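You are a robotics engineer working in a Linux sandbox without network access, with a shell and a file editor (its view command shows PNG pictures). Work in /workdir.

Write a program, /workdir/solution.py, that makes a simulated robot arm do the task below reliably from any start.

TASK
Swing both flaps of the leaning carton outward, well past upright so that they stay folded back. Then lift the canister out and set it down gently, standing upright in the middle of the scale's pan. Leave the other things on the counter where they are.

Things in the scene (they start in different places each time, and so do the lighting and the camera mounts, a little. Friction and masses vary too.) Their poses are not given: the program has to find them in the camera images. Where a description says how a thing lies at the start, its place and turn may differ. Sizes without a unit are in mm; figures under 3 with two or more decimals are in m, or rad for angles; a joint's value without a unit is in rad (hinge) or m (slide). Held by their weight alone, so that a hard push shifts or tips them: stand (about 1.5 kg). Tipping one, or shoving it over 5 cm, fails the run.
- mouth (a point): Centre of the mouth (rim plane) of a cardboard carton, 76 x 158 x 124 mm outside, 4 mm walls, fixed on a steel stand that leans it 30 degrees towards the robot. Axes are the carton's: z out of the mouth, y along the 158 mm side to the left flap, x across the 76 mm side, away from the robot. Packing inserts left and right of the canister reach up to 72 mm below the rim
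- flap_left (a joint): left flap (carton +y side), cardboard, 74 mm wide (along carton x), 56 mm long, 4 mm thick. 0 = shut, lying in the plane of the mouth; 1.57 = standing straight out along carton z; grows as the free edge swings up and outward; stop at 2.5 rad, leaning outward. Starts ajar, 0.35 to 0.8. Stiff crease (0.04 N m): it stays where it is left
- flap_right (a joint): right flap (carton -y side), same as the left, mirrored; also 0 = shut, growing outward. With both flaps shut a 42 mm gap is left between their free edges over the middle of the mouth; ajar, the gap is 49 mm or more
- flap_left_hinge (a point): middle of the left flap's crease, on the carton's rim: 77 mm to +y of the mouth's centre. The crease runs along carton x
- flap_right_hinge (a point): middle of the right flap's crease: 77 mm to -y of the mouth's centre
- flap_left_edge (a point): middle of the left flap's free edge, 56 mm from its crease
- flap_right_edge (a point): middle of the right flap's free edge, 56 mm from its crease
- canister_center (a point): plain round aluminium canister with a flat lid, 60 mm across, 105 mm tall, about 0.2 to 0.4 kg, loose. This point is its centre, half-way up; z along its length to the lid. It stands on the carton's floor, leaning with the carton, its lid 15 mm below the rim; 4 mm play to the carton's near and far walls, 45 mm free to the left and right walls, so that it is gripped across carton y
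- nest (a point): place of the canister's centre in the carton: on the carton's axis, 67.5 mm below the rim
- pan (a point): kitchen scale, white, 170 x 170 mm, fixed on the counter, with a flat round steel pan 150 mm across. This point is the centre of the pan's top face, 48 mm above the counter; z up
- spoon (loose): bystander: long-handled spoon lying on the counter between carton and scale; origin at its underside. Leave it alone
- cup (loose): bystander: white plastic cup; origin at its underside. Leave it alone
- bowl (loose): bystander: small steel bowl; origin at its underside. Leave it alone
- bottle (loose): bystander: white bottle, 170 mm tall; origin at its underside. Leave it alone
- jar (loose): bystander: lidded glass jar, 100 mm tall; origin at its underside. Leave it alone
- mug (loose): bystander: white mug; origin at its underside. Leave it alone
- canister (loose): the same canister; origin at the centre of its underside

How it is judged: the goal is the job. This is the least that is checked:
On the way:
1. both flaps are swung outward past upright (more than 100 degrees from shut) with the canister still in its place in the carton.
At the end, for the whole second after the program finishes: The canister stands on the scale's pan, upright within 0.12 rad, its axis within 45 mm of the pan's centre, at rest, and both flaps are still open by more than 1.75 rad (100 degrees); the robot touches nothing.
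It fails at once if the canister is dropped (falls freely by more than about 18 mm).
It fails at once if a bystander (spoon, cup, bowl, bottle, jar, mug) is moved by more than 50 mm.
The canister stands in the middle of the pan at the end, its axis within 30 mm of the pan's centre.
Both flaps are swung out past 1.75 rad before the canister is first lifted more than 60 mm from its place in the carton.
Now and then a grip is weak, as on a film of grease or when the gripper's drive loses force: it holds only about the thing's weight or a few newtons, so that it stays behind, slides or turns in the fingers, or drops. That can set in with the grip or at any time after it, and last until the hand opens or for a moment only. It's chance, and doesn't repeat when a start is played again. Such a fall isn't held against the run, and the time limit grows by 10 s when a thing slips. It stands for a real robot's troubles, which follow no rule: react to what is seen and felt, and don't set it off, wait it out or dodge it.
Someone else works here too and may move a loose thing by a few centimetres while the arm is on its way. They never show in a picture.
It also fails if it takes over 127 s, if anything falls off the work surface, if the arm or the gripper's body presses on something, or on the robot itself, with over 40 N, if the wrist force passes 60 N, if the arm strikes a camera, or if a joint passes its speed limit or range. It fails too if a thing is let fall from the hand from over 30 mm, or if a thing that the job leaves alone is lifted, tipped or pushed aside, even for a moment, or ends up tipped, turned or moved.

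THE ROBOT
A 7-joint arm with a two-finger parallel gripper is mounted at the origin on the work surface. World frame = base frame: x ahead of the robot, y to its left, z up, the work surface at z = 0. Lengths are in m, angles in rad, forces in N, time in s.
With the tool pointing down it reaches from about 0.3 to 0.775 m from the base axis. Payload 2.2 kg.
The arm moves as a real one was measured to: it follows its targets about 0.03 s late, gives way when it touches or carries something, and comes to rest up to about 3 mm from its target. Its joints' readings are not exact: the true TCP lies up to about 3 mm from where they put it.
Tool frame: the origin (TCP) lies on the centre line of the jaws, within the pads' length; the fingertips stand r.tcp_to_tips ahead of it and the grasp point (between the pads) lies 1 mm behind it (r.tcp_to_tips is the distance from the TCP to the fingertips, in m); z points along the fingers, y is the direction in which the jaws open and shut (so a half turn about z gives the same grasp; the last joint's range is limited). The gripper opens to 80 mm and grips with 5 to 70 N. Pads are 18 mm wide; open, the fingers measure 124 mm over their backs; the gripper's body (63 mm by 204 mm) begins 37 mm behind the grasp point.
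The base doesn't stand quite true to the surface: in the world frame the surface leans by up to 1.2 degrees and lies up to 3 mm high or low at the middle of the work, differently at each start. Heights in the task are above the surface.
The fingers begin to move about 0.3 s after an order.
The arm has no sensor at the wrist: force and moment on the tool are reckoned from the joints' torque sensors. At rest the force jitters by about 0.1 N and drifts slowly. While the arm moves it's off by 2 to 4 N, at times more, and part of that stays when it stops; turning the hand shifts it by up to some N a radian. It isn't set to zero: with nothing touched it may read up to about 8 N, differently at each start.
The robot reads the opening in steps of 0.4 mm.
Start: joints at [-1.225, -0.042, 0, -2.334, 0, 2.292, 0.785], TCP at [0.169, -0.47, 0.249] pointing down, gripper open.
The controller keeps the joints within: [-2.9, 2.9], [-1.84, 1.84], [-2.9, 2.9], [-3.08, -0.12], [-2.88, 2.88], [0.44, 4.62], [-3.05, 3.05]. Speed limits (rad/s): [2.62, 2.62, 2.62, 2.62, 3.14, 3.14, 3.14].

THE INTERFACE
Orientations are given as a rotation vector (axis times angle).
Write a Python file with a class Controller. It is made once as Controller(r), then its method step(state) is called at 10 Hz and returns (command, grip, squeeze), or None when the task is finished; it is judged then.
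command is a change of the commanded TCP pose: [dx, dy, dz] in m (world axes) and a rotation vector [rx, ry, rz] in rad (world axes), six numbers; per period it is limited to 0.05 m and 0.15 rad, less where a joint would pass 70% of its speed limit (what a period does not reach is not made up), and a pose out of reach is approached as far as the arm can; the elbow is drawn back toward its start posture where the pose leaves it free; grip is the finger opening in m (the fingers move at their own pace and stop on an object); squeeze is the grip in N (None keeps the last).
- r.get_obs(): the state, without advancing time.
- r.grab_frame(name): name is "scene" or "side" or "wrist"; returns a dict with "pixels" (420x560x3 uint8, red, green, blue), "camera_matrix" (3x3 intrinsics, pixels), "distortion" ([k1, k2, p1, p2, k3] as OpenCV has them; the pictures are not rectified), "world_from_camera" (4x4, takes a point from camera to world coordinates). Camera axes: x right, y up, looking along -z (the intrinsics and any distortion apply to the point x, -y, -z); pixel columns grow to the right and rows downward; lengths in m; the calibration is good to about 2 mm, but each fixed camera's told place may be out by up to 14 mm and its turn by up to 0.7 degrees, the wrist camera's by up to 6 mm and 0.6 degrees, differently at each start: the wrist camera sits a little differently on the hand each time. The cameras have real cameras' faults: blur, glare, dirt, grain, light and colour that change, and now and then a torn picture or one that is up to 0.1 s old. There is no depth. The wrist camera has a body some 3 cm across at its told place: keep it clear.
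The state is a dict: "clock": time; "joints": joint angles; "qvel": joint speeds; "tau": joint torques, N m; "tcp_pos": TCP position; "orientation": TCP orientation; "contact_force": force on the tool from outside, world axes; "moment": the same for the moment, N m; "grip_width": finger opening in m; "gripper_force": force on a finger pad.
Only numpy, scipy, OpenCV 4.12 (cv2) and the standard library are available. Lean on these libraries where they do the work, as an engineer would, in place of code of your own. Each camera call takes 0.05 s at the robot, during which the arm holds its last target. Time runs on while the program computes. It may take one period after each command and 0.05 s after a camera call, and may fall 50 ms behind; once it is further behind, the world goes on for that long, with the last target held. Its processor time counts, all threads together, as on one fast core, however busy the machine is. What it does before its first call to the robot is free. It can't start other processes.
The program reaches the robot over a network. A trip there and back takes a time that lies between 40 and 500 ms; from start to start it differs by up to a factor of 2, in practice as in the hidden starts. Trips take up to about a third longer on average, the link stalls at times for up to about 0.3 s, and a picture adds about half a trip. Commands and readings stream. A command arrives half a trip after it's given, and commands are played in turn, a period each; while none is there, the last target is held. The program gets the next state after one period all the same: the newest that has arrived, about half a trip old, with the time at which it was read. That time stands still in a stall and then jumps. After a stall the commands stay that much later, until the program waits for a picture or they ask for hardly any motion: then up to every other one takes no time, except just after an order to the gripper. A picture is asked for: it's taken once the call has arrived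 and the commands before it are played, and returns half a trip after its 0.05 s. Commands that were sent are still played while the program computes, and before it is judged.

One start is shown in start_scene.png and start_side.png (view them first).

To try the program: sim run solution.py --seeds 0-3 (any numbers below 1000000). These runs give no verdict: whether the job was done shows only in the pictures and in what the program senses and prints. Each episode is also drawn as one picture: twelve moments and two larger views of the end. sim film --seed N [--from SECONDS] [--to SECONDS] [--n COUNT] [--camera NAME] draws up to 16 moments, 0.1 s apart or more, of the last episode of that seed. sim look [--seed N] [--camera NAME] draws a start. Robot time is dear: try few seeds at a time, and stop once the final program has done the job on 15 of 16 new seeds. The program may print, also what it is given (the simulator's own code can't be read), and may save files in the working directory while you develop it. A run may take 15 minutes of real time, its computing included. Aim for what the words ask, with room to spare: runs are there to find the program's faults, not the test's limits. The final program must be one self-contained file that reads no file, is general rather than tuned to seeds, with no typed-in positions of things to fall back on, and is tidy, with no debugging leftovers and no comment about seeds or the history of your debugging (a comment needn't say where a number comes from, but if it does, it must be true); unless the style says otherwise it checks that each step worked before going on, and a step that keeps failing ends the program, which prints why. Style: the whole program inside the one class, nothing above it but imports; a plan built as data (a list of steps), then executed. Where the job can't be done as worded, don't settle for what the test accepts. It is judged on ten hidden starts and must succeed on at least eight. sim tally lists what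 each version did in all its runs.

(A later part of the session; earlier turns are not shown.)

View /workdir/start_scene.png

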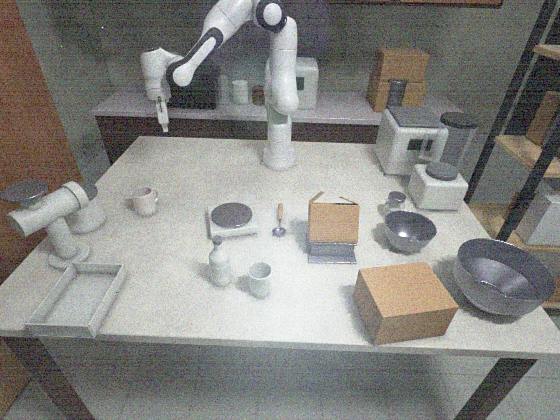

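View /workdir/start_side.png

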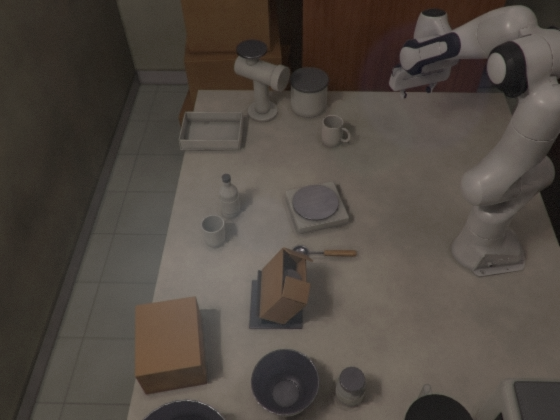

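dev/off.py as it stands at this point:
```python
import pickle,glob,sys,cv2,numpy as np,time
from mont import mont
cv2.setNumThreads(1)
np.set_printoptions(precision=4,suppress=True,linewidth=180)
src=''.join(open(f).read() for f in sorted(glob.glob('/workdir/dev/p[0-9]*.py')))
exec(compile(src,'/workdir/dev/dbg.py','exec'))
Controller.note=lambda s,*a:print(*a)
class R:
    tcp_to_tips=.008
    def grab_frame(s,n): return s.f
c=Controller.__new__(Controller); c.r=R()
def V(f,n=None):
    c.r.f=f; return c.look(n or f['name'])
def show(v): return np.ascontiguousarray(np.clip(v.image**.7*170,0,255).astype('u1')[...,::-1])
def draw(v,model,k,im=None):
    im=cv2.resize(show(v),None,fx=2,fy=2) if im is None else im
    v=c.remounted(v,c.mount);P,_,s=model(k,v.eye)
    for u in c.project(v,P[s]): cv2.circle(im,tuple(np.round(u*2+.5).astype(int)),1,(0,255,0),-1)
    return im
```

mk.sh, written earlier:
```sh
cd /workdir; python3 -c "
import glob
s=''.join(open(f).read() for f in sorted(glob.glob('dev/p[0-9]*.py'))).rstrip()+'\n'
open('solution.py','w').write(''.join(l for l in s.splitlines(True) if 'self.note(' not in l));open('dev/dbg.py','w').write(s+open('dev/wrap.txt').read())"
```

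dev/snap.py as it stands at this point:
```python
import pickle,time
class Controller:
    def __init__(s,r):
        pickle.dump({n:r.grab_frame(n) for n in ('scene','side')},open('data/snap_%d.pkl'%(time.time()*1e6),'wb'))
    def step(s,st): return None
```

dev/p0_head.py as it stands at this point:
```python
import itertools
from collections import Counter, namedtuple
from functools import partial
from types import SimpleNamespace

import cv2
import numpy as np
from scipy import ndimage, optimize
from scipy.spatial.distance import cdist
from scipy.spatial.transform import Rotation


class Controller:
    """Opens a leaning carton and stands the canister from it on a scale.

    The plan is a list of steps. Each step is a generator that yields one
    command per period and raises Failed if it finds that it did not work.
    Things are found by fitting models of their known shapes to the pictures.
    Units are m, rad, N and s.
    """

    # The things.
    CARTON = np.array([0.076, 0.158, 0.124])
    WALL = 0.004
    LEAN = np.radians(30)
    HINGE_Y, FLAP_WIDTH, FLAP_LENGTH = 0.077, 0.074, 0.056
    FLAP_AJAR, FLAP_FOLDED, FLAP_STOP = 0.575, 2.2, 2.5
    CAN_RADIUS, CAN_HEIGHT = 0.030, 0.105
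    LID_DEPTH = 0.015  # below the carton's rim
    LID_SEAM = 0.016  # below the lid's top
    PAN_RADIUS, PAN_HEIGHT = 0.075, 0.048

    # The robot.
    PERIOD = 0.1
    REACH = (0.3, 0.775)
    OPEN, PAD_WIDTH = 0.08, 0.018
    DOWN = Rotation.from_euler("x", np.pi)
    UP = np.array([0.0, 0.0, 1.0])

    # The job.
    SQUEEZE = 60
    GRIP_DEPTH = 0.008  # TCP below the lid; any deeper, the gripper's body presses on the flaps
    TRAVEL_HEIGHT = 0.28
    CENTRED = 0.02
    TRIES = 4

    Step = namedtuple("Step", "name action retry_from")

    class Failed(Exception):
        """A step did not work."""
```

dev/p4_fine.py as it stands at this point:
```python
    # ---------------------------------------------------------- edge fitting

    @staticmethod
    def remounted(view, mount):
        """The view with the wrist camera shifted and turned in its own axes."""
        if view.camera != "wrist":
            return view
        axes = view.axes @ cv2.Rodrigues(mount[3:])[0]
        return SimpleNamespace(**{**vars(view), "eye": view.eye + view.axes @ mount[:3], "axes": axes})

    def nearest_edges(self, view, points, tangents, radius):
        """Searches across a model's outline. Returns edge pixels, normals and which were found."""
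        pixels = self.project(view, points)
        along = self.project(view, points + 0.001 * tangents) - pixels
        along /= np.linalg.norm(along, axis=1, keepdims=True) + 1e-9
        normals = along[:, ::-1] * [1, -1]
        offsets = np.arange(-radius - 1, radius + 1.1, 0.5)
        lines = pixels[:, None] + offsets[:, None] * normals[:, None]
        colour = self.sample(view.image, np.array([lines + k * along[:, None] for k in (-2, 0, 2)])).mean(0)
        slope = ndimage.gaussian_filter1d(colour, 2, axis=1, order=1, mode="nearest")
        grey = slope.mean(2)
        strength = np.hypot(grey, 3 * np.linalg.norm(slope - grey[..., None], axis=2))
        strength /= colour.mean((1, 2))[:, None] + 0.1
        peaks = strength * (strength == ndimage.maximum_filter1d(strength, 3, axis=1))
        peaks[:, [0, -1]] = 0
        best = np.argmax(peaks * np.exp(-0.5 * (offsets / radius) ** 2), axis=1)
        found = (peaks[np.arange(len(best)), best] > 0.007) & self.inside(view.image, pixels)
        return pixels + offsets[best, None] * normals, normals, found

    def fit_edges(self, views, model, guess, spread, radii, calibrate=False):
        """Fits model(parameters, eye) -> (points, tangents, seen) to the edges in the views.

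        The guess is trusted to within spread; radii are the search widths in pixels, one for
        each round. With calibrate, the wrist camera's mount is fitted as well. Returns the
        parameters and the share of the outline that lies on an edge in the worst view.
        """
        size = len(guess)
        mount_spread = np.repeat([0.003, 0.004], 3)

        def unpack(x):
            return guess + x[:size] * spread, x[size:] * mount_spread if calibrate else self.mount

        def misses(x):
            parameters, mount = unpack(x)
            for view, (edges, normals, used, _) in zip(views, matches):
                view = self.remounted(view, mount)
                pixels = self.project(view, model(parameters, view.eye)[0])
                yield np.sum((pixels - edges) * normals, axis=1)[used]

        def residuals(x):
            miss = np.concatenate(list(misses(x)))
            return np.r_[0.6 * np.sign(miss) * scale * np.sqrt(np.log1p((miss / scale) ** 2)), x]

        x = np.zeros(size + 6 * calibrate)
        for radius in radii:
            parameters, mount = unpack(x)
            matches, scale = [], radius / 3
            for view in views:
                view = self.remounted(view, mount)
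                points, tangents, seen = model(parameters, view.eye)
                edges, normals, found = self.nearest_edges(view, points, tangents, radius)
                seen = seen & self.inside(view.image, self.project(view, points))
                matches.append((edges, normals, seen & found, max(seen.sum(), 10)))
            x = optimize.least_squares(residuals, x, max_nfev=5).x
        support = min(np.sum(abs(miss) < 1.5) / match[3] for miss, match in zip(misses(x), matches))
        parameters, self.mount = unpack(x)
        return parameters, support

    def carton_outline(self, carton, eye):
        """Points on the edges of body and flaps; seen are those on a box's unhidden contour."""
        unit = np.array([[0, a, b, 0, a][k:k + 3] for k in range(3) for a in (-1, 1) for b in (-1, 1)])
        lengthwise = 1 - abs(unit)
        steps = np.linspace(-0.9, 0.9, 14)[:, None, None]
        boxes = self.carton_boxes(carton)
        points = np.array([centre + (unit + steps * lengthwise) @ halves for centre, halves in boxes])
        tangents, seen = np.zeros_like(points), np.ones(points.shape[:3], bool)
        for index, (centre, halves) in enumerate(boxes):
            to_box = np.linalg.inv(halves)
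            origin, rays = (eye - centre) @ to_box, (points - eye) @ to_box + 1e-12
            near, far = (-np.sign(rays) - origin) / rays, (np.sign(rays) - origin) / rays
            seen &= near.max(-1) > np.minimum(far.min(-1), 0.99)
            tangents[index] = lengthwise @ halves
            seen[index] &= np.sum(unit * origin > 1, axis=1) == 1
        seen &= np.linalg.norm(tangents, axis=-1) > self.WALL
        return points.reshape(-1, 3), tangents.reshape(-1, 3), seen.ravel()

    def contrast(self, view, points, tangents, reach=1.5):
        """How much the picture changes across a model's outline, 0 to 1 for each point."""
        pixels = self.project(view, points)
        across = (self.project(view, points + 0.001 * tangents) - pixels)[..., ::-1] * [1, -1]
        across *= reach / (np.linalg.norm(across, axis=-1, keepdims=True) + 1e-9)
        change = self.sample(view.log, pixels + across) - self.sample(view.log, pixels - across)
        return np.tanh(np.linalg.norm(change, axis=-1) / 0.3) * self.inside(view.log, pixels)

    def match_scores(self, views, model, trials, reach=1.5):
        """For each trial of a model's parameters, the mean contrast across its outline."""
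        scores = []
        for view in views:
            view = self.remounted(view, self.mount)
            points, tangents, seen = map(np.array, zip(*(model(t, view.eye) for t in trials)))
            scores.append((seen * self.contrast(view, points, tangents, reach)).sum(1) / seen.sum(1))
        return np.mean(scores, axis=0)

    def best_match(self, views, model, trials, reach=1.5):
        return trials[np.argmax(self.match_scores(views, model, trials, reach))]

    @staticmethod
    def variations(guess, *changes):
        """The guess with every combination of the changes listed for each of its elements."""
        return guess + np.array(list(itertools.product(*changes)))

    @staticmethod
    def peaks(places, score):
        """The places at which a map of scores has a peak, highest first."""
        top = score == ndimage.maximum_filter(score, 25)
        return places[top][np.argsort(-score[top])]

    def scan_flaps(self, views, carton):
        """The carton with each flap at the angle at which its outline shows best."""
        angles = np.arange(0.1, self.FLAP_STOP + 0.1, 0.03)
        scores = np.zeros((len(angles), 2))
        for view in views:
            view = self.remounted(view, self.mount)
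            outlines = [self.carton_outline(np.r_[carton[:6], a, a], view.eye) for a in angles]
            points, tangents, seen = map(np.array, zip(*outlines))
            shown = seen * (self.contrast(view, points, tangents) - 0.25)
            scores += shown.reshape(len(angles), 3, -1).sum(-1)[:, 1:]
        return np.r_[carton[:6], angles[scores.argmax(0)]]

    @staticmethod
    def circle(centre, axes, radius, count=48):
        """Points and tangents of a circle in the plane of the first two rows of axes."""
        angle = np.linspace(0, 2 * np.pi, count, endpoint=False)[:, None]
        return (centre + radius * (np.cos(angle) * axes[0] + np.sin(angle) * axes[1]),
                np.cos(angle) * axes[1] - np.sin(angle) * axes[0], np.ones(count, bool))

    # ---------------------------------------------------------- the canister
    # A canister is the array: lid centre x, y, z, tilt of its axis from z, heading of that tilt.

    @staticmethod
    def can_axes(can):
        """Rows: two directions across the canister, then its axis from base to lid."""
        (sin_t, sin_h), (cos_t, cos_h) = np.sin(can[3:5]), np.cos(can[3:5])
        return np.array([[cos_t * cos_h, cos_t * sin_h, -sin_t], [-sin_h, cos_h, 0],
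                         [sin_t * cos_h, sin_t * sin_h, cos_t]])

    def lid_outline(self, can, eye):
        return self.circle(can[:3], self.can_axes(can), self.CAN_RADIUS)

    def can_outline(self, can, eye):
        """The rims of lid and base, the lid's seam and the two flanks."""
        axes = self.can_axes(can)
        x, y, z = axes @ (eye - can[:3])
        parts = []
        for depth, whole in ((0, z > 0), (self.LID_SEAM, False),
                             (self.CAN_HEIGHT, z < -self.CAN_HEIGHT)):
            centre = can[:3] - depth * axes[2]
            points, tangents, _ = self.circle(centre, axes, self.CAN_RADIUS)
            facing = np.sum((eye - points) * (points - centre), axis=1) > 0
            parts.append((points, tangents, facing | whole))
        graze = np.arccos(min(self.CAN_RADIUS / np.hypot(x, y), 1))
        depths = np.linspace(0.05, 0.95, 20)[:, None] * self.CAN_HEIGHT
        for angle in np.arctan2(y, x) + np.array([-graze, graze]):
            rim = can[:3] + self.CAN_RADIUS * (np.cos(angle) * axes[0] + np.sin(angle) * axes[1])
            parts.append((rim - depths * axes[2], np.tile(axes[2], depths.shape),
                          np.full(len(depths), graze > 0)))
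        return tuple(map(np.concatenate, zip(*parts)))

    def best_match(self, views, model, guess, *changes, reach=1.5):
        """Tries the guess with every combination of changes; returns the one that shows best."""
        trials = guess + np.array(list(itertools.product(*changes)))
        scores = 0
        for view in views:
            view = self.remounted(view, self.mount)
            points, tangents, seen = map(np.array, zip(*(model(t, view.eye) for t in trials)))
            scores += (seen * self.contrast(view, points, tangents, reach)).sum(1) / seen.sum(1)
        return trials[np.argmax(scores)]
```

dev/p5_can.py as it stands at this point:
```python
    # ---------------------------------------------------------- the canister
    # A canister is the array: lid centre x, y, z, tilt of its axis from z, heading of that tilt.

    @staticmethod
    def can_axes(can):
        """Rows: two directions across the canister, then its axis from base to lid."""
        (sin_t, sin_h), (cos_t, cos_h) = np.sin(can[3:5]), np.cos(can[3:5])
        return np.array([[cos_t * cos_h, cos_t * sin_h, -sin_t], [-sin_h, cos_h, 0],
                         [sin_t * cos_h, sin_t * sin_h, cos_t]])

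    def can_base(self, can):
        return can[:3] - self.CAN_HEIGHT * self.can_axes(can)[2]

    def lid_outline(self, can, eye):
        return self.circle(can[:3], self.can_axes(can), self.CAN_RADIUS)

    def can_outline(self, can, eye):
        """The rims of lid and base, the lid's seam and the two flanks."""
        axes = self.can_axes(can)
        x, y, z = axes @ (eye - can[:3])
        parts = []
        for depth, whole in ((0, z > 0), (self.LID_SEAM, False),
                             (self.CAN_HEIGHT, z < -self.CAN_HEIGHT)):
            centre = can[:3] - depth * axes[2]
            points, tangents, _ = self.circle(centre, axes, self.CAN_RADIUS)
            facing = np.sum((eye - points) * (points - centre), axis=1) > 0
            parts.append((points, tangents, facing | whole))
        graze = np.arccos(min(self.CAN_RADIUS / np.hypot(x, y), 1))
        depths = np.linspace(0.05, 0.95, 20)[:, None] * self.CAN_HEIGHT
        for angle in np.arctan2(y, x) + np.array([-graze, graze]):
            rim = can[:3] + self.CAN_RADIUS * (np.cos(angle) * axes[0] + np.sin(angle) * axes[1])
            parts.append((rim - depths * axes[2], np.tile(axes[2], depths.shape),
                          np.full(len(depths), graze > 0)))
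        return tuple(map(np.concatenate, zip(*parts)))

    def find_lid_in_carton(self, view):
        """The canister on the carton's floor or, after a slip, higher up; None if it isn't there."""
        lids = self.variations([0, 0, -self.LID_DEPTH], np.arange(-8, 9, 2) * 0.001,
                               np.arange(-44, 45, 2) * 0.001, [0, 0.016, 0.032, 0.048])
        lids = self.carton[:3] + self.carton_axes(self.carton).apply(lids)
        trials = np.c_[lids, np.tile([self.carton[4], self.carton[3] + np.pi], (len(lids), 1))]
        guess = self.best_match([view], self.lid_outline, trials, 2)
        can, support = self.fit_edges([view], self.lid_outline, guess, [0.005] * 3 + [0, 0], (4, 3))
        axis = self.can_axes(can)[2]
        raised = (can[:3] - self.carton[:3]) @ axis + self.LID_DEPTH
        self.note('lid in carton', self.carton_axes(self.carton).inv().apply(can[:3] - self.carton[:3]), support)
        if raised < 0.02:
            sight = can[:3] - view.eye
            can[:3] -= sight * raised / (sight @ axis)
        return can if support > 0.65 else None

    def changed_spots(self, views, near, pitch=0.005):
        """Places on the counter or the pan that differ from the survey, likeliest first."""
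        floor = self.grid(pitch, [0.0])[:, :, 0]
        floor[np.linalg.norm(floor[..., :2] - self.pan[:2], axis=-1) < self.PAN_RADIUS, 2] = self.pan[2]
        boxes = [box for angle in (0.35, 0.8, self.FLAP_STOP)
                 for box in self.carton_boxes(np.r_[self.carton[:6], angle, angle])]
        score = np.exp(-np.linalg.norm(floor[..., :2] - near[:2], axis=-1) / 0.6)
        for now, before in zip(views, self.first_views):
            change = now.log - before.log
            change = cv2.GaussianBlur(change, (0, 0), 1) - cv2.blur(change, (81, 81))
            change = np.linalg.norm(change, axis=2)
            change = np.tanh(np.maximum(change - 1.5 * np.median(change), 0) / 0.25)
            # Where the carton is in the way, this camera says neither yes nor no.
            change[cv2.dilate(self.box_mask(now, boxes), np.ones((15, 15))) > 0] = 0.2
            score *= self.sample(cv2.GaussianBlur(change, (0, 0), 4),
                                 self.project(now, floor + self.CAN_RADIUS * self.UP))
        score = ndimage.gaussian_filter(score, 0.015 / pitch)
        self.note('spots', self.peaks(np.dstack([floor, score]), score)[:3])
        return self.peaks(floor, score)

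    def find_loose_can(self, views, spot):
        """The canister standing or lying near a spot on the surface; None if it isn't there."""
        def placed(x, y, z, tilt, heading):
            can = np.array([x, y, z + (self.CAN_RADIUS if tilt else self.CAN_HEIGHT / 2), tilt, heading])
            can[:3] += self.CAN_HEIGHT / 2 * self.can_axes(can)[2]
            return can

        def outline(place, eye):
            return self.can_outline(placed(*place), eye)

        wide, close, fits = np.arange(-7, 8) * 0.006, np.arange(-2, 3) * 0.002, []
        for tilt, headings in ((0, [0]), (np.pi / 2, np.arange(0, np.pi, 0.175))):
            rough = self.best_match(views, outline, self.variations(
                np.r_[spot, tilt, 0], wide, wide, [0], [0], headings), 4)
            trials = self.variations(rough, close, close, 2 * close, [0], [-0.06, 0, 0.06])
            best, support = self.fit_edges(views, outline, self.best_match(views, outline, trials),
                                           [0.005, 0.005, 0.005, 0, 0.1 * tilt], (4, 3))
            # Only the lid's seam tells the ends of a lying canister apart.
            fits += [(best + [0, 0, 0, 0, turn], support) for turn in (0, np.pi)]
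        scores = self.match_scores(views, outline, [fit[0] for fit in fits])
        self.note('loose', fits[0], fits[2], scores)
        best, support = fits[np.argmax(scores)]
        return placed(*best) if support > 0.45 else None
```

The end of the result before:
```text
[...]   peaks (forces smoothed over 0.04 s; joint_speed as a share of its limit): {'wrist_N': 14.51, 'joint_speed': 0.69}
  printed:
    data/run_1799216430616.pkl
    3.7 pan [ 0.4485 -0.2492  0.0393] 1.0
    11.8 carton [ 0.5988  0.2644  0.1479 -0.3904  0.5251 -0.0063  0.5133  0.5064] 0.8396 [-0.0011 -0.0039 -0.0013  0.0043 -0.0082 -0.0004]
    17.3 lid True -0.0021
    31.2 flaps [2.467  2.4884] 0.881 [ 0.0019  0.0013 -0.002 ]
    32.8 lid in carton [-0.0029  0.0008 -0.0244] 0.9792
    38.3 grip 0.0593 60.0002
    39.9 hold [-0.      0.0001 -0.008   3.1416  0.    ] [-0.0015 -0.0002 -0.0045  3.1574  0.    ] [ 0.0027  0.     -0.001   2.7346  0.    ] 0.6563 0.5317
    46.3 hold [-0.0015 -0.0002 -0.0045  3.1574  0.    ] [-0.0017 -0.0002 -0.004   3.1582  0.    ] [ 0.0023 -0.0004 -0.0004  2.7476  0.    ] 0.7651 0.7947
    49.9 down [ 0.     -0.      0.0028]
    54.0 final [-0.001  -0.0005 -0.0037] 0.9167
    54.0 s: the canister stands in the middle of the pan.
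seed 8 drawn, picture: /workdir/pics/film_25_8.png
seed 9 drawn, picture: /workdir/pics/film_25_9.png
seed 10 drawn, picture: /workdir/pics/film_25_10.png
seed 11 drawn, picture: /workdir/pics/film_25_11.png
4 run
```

```bash
cd /workdir; python3 - <<'E'
def sub(f,*pairs):
    s=open(f).read()
    for a,b in zip(pairs[::2],pairs[1::2]):
        assert a in s,(f,a); s=s.replace(a,b)
    open(f,'w').write(s)
open('dev/sub.py','w').write('''def sub(f,*pairs):
    s=open(f).read()
    for a,b in zip(pairs[::2],pairs[1::2]):
        assert a in s,(f,a); s=s.replace(a,b)
    open(f,'w').write(s)
''')
sub('dev/wrap.txt',"import pickle,time","import pickle,time,os","'data/run_%d.pkl'%(time.time()*1e3)","'data/r_%s.pkl'%os.urandom(3).hex()")
sub('dev/p0_head.py',"    LID_SEAM =","    LID_RADIUS = 0.0292  # of its flat top, inside the bevel\n    LID_SEAM =")
sub('dev/p4_fine.py','''        """How much the picture changes across a model's outline, 0 to 1 for each point."""
        pixels = self.project(view, points)
        across = (self.project(view, points + 0.001 * tangents) - pixels)[..., ::-1] * [1, -1]
        across *= reach / (np.linalg.norm(across, axis=-1, keepdims=True) + 1e-9)
''','''        """For each piece of an outline: how much the picture changes across it (0 to 1), its length."""
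        pixels = self.project(view, points)
        across = (self.project(view, points + 0.01 * tangents) - pixels)[..., ::-1] * [100, -100]
        length = np.linalg.norm(across, axis=-1)
        across *= reach / (length[..., None] + 1e-9)
''',"/ 0.3) * self.inside(view.log, pixels)","/ 0.3), length * self.inside(view.log, pixels)",
'the mean contrast across its outline."""','how much edge its outline explains."""',
"            scores.append((seen * self.contrast(view, points, tangents, reach)).sum(1) / seen.sum(1))\n",
"            contrast, length = self.contrast(view, points, tangents, reach)\n            scores.append(np.sum(seen * length * (contrast - 0.25), axis=1))\n",
"(self.contrast(view, points, tangents) - 0.25)","(self.contrast(view, points, tangents)[0] - 0.25)",
'''        angle = np.linspace(0, 2 * np.pi, count, endpoint=False)[:, None]
        return (centre + radius * (np.cos(angle) * axes[0] + np.sin(angle) * axes[1]),
                np.cos(angle) * axes[1] - np.sin(angle) * axes[0], np.ones(count, bool))
''','''        pitch = 2 * np.pi / count
        angles = pitch * np.arange(count)[:, None]
        cos, sin = radius * np.cos(angles), radius * np.sin(angles)
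        return (centre + cos * axes[0] + sin * axes[1], pitch * (cos * axes[1] - sin * axes[0]),
                np.ones(count, bool))
''',"- edge fitting\n","""- edge fitting
    # A model maps (parameters, camera position) to an outline: the middles of its pieces,
    # the pieces as vectors, and whether each is seen.
""","Fits model(parameters, eye) -> (points, tangents, seen) to","Fits a model to")
sub('dev/p5_can.py',"self.can_axes(can), self.CAN_RADIUS)","self.can_axes(can), self.LID_RADIUS)",
"self.circle(centre, axes, self.CAN_RADIUS)","self.circle(centre, axes, self.CAN_RADIUS if depth else self.LID_RADIUS)",
"""            facing = np.sum((eye - points) * (points - centre), axis=1) > 0
            parts.append((points, tangents, facing | whole))
""","""            facing = np.sum((eye - points) * (points - centre), axis=1) / self.CAN_RADIUS
            parts.append((points, tangents, whole | (facing > 0.1 * abs(z + depth))))
""","""        depths = np.linspace(0.05, 0.95, 20)[:, None] * self.CAN_HEIGHT
""","""        pieces = np.tile(axes[2] * self.CAN_HEIGHT / 21, (20, 1))
""","""(rim - depths * axes[2], np.tile(axes[2], depths.shape),
                          np.full(len(depths), graze > 0)))""","(rim - pieces.cumsum(0), pieces, np.full(len(pieces), graze > 0)))")
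E
cat > dev/t7.py <<'E'
from off import *
o=[]
for fn in sys.argv[1:]:
  F,L=pickle.load(open(fn,'rb'))
  for f in F:
    if f['tag'] not in('lift','set down'): continue
    c.r.f=f;c.r.get_obs=lambda:f['st'];c.camera_in_hand=None;c.mount=f['vars']['mount'];c.held=f['vars']['held'];c.rotation=Rotation.from_rotvec(f['st']['orientation'])
    try: list(c.measure_hold())
    except c.Failed: continue
    v=V(f);v.__dict__.update(vars(c.camera_in_hand));o.append(cv2.resize(draw(v,c.can_outline,c.held)[200:,250:870],None,fx=.8,fy=.8))
mont(o,4,'dev/a.png')
E
python3 dev/t7.py data/run_1799216430616.pkl
```

View /workdir/dev/a.png

```text
hold [-0.      0.0001 -0.008   3.1416  0.    ] [-0.0009  0.0004 -0.0048  3.1256  0.    ] [-0.0009  0.0004 -0.0048  3.1256  0.    ] 448.0883124485333 448.0883124485333
hold [-0.002   0.0004 -0.0034  3.1507  0.    ] [-0.0014  0.     -0.004   3.1377  0.    ] [-0.0014  0.     -0.004   3.1377  0.    ] 479.23578784266704 479.23578784266704
hold [ 0.      0.     -0.017   3.1416  0.    ] [ 0.0012  0.0005 -0.0247  3.1251  0.    ] [ 0.0012  0.0005 -0.0247  3.1251  0.    ] 484.55952628152556 484.55952628152556
hold [ 0.0025  0.0007 -0.0169  2.6901  0.    ] [ 0.0057  0.0006 -0.0238  2.6829  0.    ] [ 0.0012  0.0003 -0.0248  3.1211  0.    ] 309.9326841784369 408.6205763338635
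```

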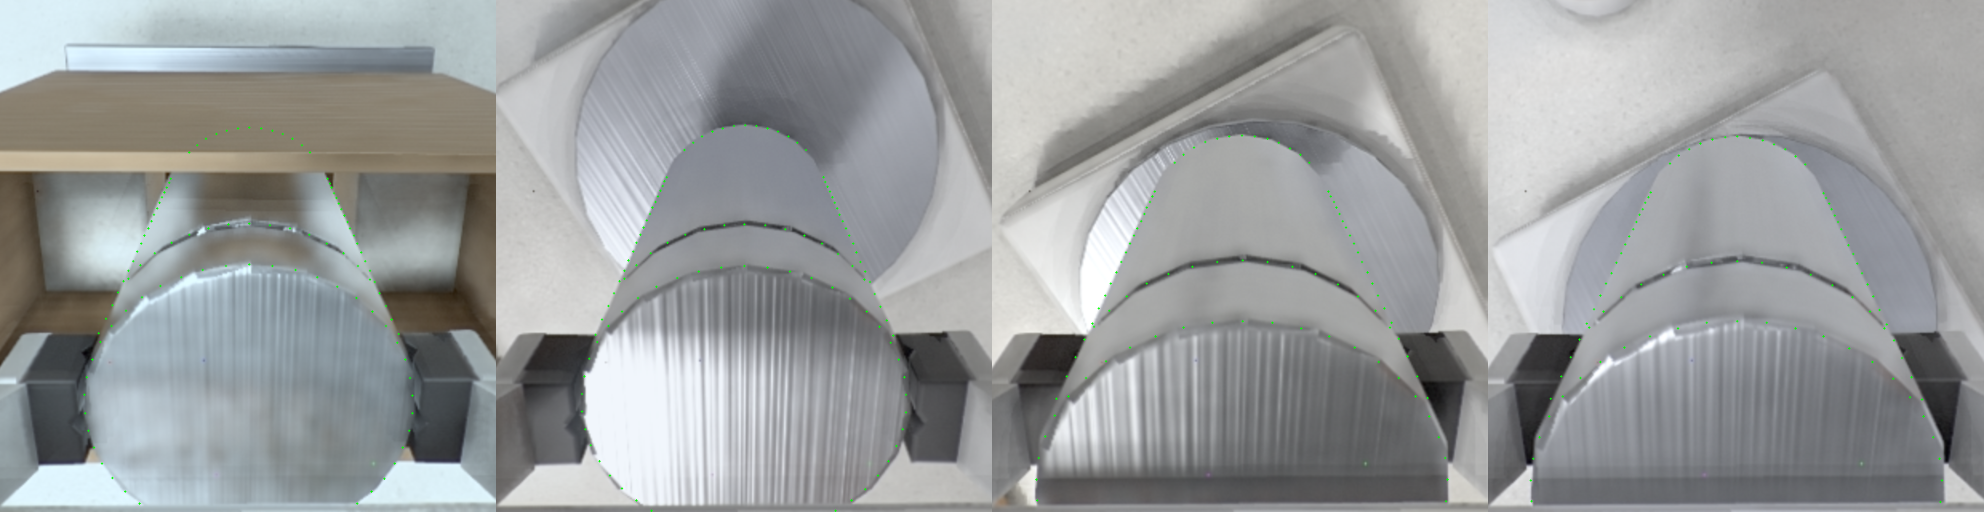

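```bash
cd /workdir; python3 - <<'E'
import sys;sys.path.insert(0,'dev')
from sub import sub
sub('dev/p5_can.py',"support > 0.65","support > 0.78")
E
sh dev/mk.sh; cat > dev/inj.txt <<'E'
B2=Controller
class Controller(B2):
    n=0
    def step(s,st):
        c=super().step(st)
        if s.tag==TAG or s.n: s.n+=1
        if c is not None and A<=s.n<B: return (c[0],)+ORDER
        return c
E
inj(){ (cat dev/dbg.py; echo "TAG,A,B,ORDER=$1"; cat dev/inj.txt) > dev/inj.py; }
sim run dev/dbg.py --seeds 12-15; inj "'carry',10,16,(0.08,60)"; sim run dev/inj.py --seeds 16-17
```

```text
seed 12: ran (55.25 s, 1.84 s of it while the program computed)
  peaks (forces smoothed over 0.04 s; joint_speed as a share of its limit): {'wrist_N': 12.48, 'joint_speed': 0.51}
  printed:
    data/r_5195fb.pkl
    5.6 pan [0.5888 0.2333 0.0542] 0.7083
    12.7 carton [ 0.5714 -0.178   0.1605  0.0434  0.5334 -0.0161  0.5092  0.6304] 0.8936 [0.     0.0027 0.0009 0.0039 0.0013 0.0011]
    19.0 lid True -0.0082
    32.4 flaps [2.4974 2.4987] 0.9 [0.0028 0.0001 0.0038]
    33.8 lid in carton [-0.0007 -0.0009 -0.0127] 1.0
    39.0 grip 0.0593 59.9973
    40.7 hold [ 0.      0.0001 -0.008   3.1416  0.    ] [-0.0004  0.0008 -0.0113  3.1394  0.    ] [-0.0012  0.0007 -0.0111  3.1572  0.    ] 524.1447 488.0014
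    46.4 hold [-0.0004  0.0008 -0.0113  3.1394  0.    ] [-0.0006  0.0008 -0.0112  3.1413  0.    ] [-0.0006  0.0008 -0.0112  3.1413  0.    ] 406.5646 406.5646
    50.4 down [ 0.      0.     -0.0037]
    53.8 final [-0.0006  0.0018 -0.0063] 0.9583
    53.8 s: the canister stands in the middle of the pan.
seed 13: ran (53.88 s, 1.91 s of it while the program computed)
  peaks (forces smoothed over 0.04 s; joint_speed as a share of its limit): {'wrist_N': 12.29, 'joint_speed': 0.49}
  printed:
    data/r_f7f02f.pkl
    5.4 pan [0.5812 0.216  0.0501] 0.9792
    12.5 carton [ 0.5538 -0.1586  0.1562  0.2475  0.5138 -0.0063  0.6339  0.7488] 0.8684 [-0.0035  0.0012  0.0003  0.0014 -0.0024 -0.0025]
    18.8 lid True -0.007
    31.9 flaps [2.5242 2.4296] 0.9 [ 0.0019 -0.0015  0.003 ]
    33.3 lid in carton [-0.0019 -0.0008 -0.0153] 0.9792
    38.6 grip 0.0593 59.9709
    40.2 hold [-0.      0.0001 -0.008   3.1416  0.    ] [-0.0007 -0.0003 -0.0084  3.1334  0.    ] [-0.0007 -0.0003 -0.0084  3.1334  0.    ] 541.1845 541.1845
    45.7 hold [-0.0007 -0.0003 -0.0084  3.1334  0.    ] [-0.0017 -0.0002 -0.008   3.1466  0.    ] [-0.0017 -0.0002 -0.008   3.1466  0.    ] 455.8889 455.8889
    49.1 down [0.     0.     0.0011]
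    52.4 final [0.0009 0.0004 0.0001] 0.9375
    52.4 s: the canister stands in the middle of the pan.
seed 14: ran (54.44 s, 1.96 s of it while the program computed)
  peaks (forces smoothed over 0.04 s; joint_speed as a share of its limit): {'wrist_N': 10.81, 'joint_speed': 0.43}
  printed:
    data/r_802486.pkl
    5.3 pan [0.6765 0.2325 0.0526] 0.875
    12.6 carton [ 0.588  -0.2538  0.158   0.2859  0.5241 -0.0126  0.7157  0.6174] 0.8095 [-0.0008 -0.0013 -0.0004  0.0032 -0.0023  0.0014]
    18.4 lid True -0.0057
    31.6 flaps [2.4597 2.4819] 0.8714 [ 0.0015 -0.0007  0.0012]
    33.1 lid in carton [-0.0024 -0.0015 -0.0183] 0.9792
    38.2 grip 0.0593 59.995
    39.7 hold [ 0.      0.0001 -0.008   3.1416  0.    ] [-0.0001  0.0013 -0.0083  3.1347  0.    ] [-0.0001  0.0013 -0.0083  3.1347  0.    ] 480.9876 480.9876
    45.6 hold [-0.0001  0.0013 -0.0083  3.1347  0.    ] [-0.001   0.0013 -0.0083  3.1535  0.    ] [-0.001   0.0015 -0.0085  3.186   0.    ] 351.1935 337.4705
    49.8 down [ 0.      0.     -0.0044]
    52.9 final [-0.0003  0.0029 -0.0071] 1.0
    52.9 s: the canister stands in the middle of the pan.
seed 15: ran (52.88 s, 1.85 s of it while the program computed)
  peaks (forces smoothed over 0.04 s; joint_speed as a share of its limit): {'wrist_N': 11.61, 'joint_speed': 0.71}
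  printed:
    data/r_197b6c.pkl
    3.6 pan [ 0.538  -0.2608  0.0459] 0.9167
    10.8 carton [ 0.5148  0.1103  0.1556 -0.2221  0.5105  0.0058  0.7916  0.4633] 0.8085 [ 0.0046  0.0028  0.0009  0.009   0.0033 -0.0033]
    16.7 lid True -0.0066
    30.3 flaps [2.4466 2.5425] 0.9 [0.0006 0.002  0.0031]
    31.8 lid in carton [-0.003   0.0009 -0.0159] 1.0
    37.1 grip 0.0593 59.982
    38.7 hold [-0.     -0.     -0.008   3.1416  0.    ] [-0.0009  0.0006 -0.0113  3.1269  0.    ] [-0.0009  0.0006 -0.0113  3.1269  0.    ] 449.4128 449.4128
    44.2 hold [-0.0009  0.0006 -0.0113  3.1269  0.    ] [-0.0017  0.0006 -0.0112  3.1517  0.    ] [-0.0018  0.0006 -0.0112  3.1542  0.    ] 305.8951 305.1681
    48.2 down [ 0.     0.    -0.002]
    51.5 final [ 0.0014 -0.0009 -0.0056] 0.9583
    51.5 s: the canister stands in the middle of the pan.
seed 12 drawn, picture: /workdir/pics/film_29_12.png
seed 13 drawn, picture: /workdir/pics/film_29_13.png
seed 14 drawn, picture: /workdir/pics/film_29_14.png
seed 15 drawn, picture: /workdir/pics/film_29_15.png
4 run
seed 16: stopped at 127.01 s: out of time (127.01 s, 20.04 s of it while the program computed)
  peaks (forces smoothed over 0.04 s; joint_speed as a share of its limit): {'wrist_N': 24.51, 'joint_speed': 0.72}
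  printed:
    data/r_2198bd.pkl
    5.5 pan [0.6155 0.2556 0.0637] 0.7917
    12.8 carton [ 0.4423 -0.1075  0.1625  0.2548  0.5166 -0.0166  0.6964  0.8138] 0.7841 [ 0.001  -0.0012 -0.0007  0.0061 -0.0039 -0.005 ]
    19.0 lid True -0.0103
    31.8 flaps [2.528  2.4628] 0.9 [ 0.0049 -0.0024  0.0029]
    33.2 lid in carton [ 0.0011 -0.0032 -0.0151] 1.0
    38.6 grip 0.0593 59.9903
    40.2 hold [-0.      0.0001 -0.008   3.1416  0.    ] [-0.0016  0.     -0.0105  3.1295  0.    ] [-0.0016  0.     -0.0105  3.1295  0.    ] 506.2845 506.2845
    43.4 s: 'carry' failed: the canister has left the fingers
    47.2 lid in carton [0.0049 0.0182 0.0316] 0.4583
    49.7 spots [[ 0.52    0.105   0.      0.517 ]
     [ 0.595  -0.13    0.      0.1135]
     [ 0.35   -0.16    0.      0.0393]]
    55.4 loose (array([ 0.4761,  0.0918, -0.0109,  0.    , -0.06  ]), np.float64(0.2631578947368421)) (array([0.4881, 0.0721, 0.001 , 1.5708, 0.0772]), np.float64(0.36363636363636365)) [33.6941 33.6941 70.6795 68.9451]
    60.8 loose (array([ 0.5478, -0.1372, -0.0076,  0.    ,  0.06  ]), np.float64(0.39655172413793105)) (array([ 0.5576, -0.1095, -0.0051,  1.5708,  1.804 ]), np.float64(0.5504587155963303)) [95.2952 95.2952 94.0173 96.7467]
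    60.8 room [np.float64(0.002378505185738152)]
    60.8 s: 'grip' failed: the canister is too close to the carton to be gripped
    65.5 spots [[ 0.53    0.105   0.      0.5827]
     [ 0.58   -0.055   0.      0.1498]
     [ 0.2    -0.095   0.      0.0045]]
    71.2 loose (array([ 0.5233,  0.0939,  0.0001,  0.    , -0.06  ]), np.float64(0.3118279569892473)) (array([0.4895, 0.0737, 0.0026, 1.5708, 0.0887]), np.float64(0.3712121212121212)) [34.694  34.694  62.8871 62.4771]
    76.2 loose (array([ 0.5505, -0.0409,  0.0008,  0.    ,  0.    ]), np.float64(0.42105263157894735)) (array([ 0.5465, -0.041 , -0.0105,  1.5708,  2.0595]), np.float64(0.3761467889908257)) [40.948  40.948  54.4299 50.1085]
    76.2 s: 'find canister' failed: the canister is nowhere to be seen
    80.0 lid in carton [0.0043 0.0172 0.0316] 0.4792
    82.5 spots [[ 0.525   0.105   0.      0.5068]
     [ 0.595  -0.13    0.      0.1043]
     [ 0.35   -0.16    0.      0.0392]]
    88.3 loose (array([ 0.4782,  0.0935, -0.0093,  0.    , -0.06  ]), np.float64(0.24561403508771928)) (array([0.4895, 0.074 , 0.0023, 1.5708, 0.0728]), np.float64(0.4393939393939394)) [28.0191 28.0191 71.1671 69.8961]
    93.6 loose (array([ 0.5476, -0.1381,  0.0013,  0.    ,  0.06  ]), np.float64(0.3620689655172414)) (array([ 0.5579, -0.1081, -0.0031,  1.5708,  1.8156]), np.float64(0.6330275229357798)) [ 85.6865  85.6865 108.0527 110.7003]
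    93.6 room [np.float64(0.0031261533396956588)]
    93.6 s: 'grip' failed: the canister is too close to the carton to be gripped
    98.3 spots [[ 0.53    0.105   0.      0.5826]
     [ 0.58   -0.055   0.      0.1491]
     [ 0.2    -0.095   0.      0.0051]]
    104.2 loose (array([ 0.5222,  0.089 , -0.0065,  0.    ,  0.06  ]), np.float64(0.2826086956521739)) (array([0.4889, 0.0748, 0.0017, 1.5708, 0.1094]), np.float64(0.3409090909090909)) [29.0514 29.0514 55.5047 52.5772]
    109.1 loose (array([ 0.5417, -0.0874,  0.008 ,  0.    ,  0.06  ]), np.float64(0.37815126050420167)) (array([ 0.5412, -0.0433, -0.0047,  1.5708,  1.8163]), np.float64(0.4166666666666667)) [49.525  49.525  73.297  60.6458]
    109.1 s: 'find canister' failed: the canister is nowhere to be seen
    112.8 lid in carton [ 0.0102 -0.0393 -0.0133] 0.5208
    115.2 spots [[ 0.52    0.105   0.      0.5129]
     [ 0.595  -0.13    0.      0.1107]
     [ 0.345  -0.165   0.      0.0399]]
    121.0 loose (array([ 0.4783,  0.0942, -0.0067,  0.    ,  0.    ]), np.float64(0.21929824561403508)) (array([ 0.4881,  0.0727, -0.0005,  1.5708,  0.0886]), np.float64(0.30303030303030304)) [32.8362 32.8362 67.5812 64.7736]
    126.2 loose (array([ 0.5471, -0.1373, -0.0095,  0.    ,  0.06  ]), np.float64(0.33620689655172414)) (array([ 0.5496, -0.1225,  0.0056,  1.5708,  0.8475]), np.float64(0.2781954887218045)) [92.4793 92.4793 59.8291 46.7932]
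    126.2 s: 'find canister' failed: the canister is nowhere to be seen
seed 17: stopped at 127.01 s: out of time (127.01 s, 9.62 s of it while the program computed)
  peaks (forces smoothed over 0.04 s; joint_speed as a share of its limit): {'wrist_N': 32.89, 'joint_speed': 0.77}
  printed:
    data/r_392e79.pkl
    4.5 pan [ 0.5924 -0.142   0.0481] 0.9792
    11.7 carton [ 0.4838  0.1335  0.1606 -0.0192  0.5227  0.002   0.8187  0.7667] 0.8115 [ 0.0006  0.0048  0.0016  0.001  -0.0026 -0.0074]
    17.8 lid True -0.0083
    30.7 flaps [2.4947 2.494 ] 0.8857 [0.0014 0.0006 0.0034]
    32.2 lid in carton [-0.0024  0.0011 -0.0143] 1.0
    38.4 grip 0.0593 59.9462
    40.0 hold [ 0.     -0.     -0.008  -3.1416  0.    ] [ 0.0003 -0.0003 -0.0115 -3.1621  0.    ] [ 0.0003 -0.0003 -0.0115 -3.1621  0.    ] 530.6227 530.6227
    43.2 s: 'carry' failed: the canister has left the fingers
    47.7 lid in carton [ 0.0074  0.0369 -0.0173] 0.4375
    50.9 spots [[ 0.77   -0.05    0.      0.3284]
     [ 0.765  -0.19    0.      0.2501]
     [ 0.55   -0.065   0.      0.1018]]
    57.7 loose (array([ 0.7957, -0.0317,  0.0061,  0.    ,  0.    ]), np.float64(0.2727272727272727)) (array([ 0.7825, -0.0385,  0.0003,  1.5708,  2.3638]), np.float64(0.4766355140186916)) [ 71.806   71.806  127.1286 165.0097]
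    57.7 room [0.035]
    69.6 s: 'grip' failed: the arm does not reach its target
    75.6 spots [[ 0.78   -0.05    0.      0.5377]
     [ 0.77   -0.195   0.      0.4568]
     [ 0.845  -0.245   0.      0.4261]]
    82.0 loose (array([ 0.752, -0.096, -0.004,  0.   , -0.06 ]), np.float64(0.0)) (array([ 0.746 , -0.096 ,  0.    ,  1.5708,  1.46  ]), np.float64(0.0)) [0. 0. 0. 0.]
    87.3 loose (array([ 0.742, -0.241, -0.004,  0.   , -0.06 ]), np.float64(0.0)) (array([ 0.7233, -0.186 , -0.0039,  1.5708,  0.0499]), np.float64(0.4166666666666667)) [ 0.      0.     30.743  15.3111]
    87.3 s: 'find canister' failed: the canister is nowhere to be seen
    92.2 lid in carton [-0.0075 -0.0032  0.0164] 0.5455
    95.3 spots [[ 0.775  -0.05    0.      0.3118]
     [ 0.77   -0.19    0.      0.1996]
     [ 0.845  -0.24    0.      0.1947]]
    101.8 loose (array([ 0.7578, -0.0295, -0.0144,  0.    , -0.06  ]), np.float64(0.4838709677419355)) (array([ 0.7849, -0.0142,  0.0109,  1.5708,  0.5752]), np.float64(0.5535714285714286)) [37.7664 37.7664 46.458  57.7215]
    101.8 room [0.035]
    114.4 grip 0.0004 1.2297
    114.4 s: 'grip' failed: the fingers have no firm hold of the canister
    121.0 spots [[ 0.845  -0.005   0.      0.3906]
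     [ 0.845  -0.235   0.      0.3558]
     [ 0.57   -0.055   0.      0.1563]]
seed 16 drawn, picture: /workdir/pics/film_31_16.png
seed 17 drawn, picture: /workdir/pics/film_31_17.png
2 run
```

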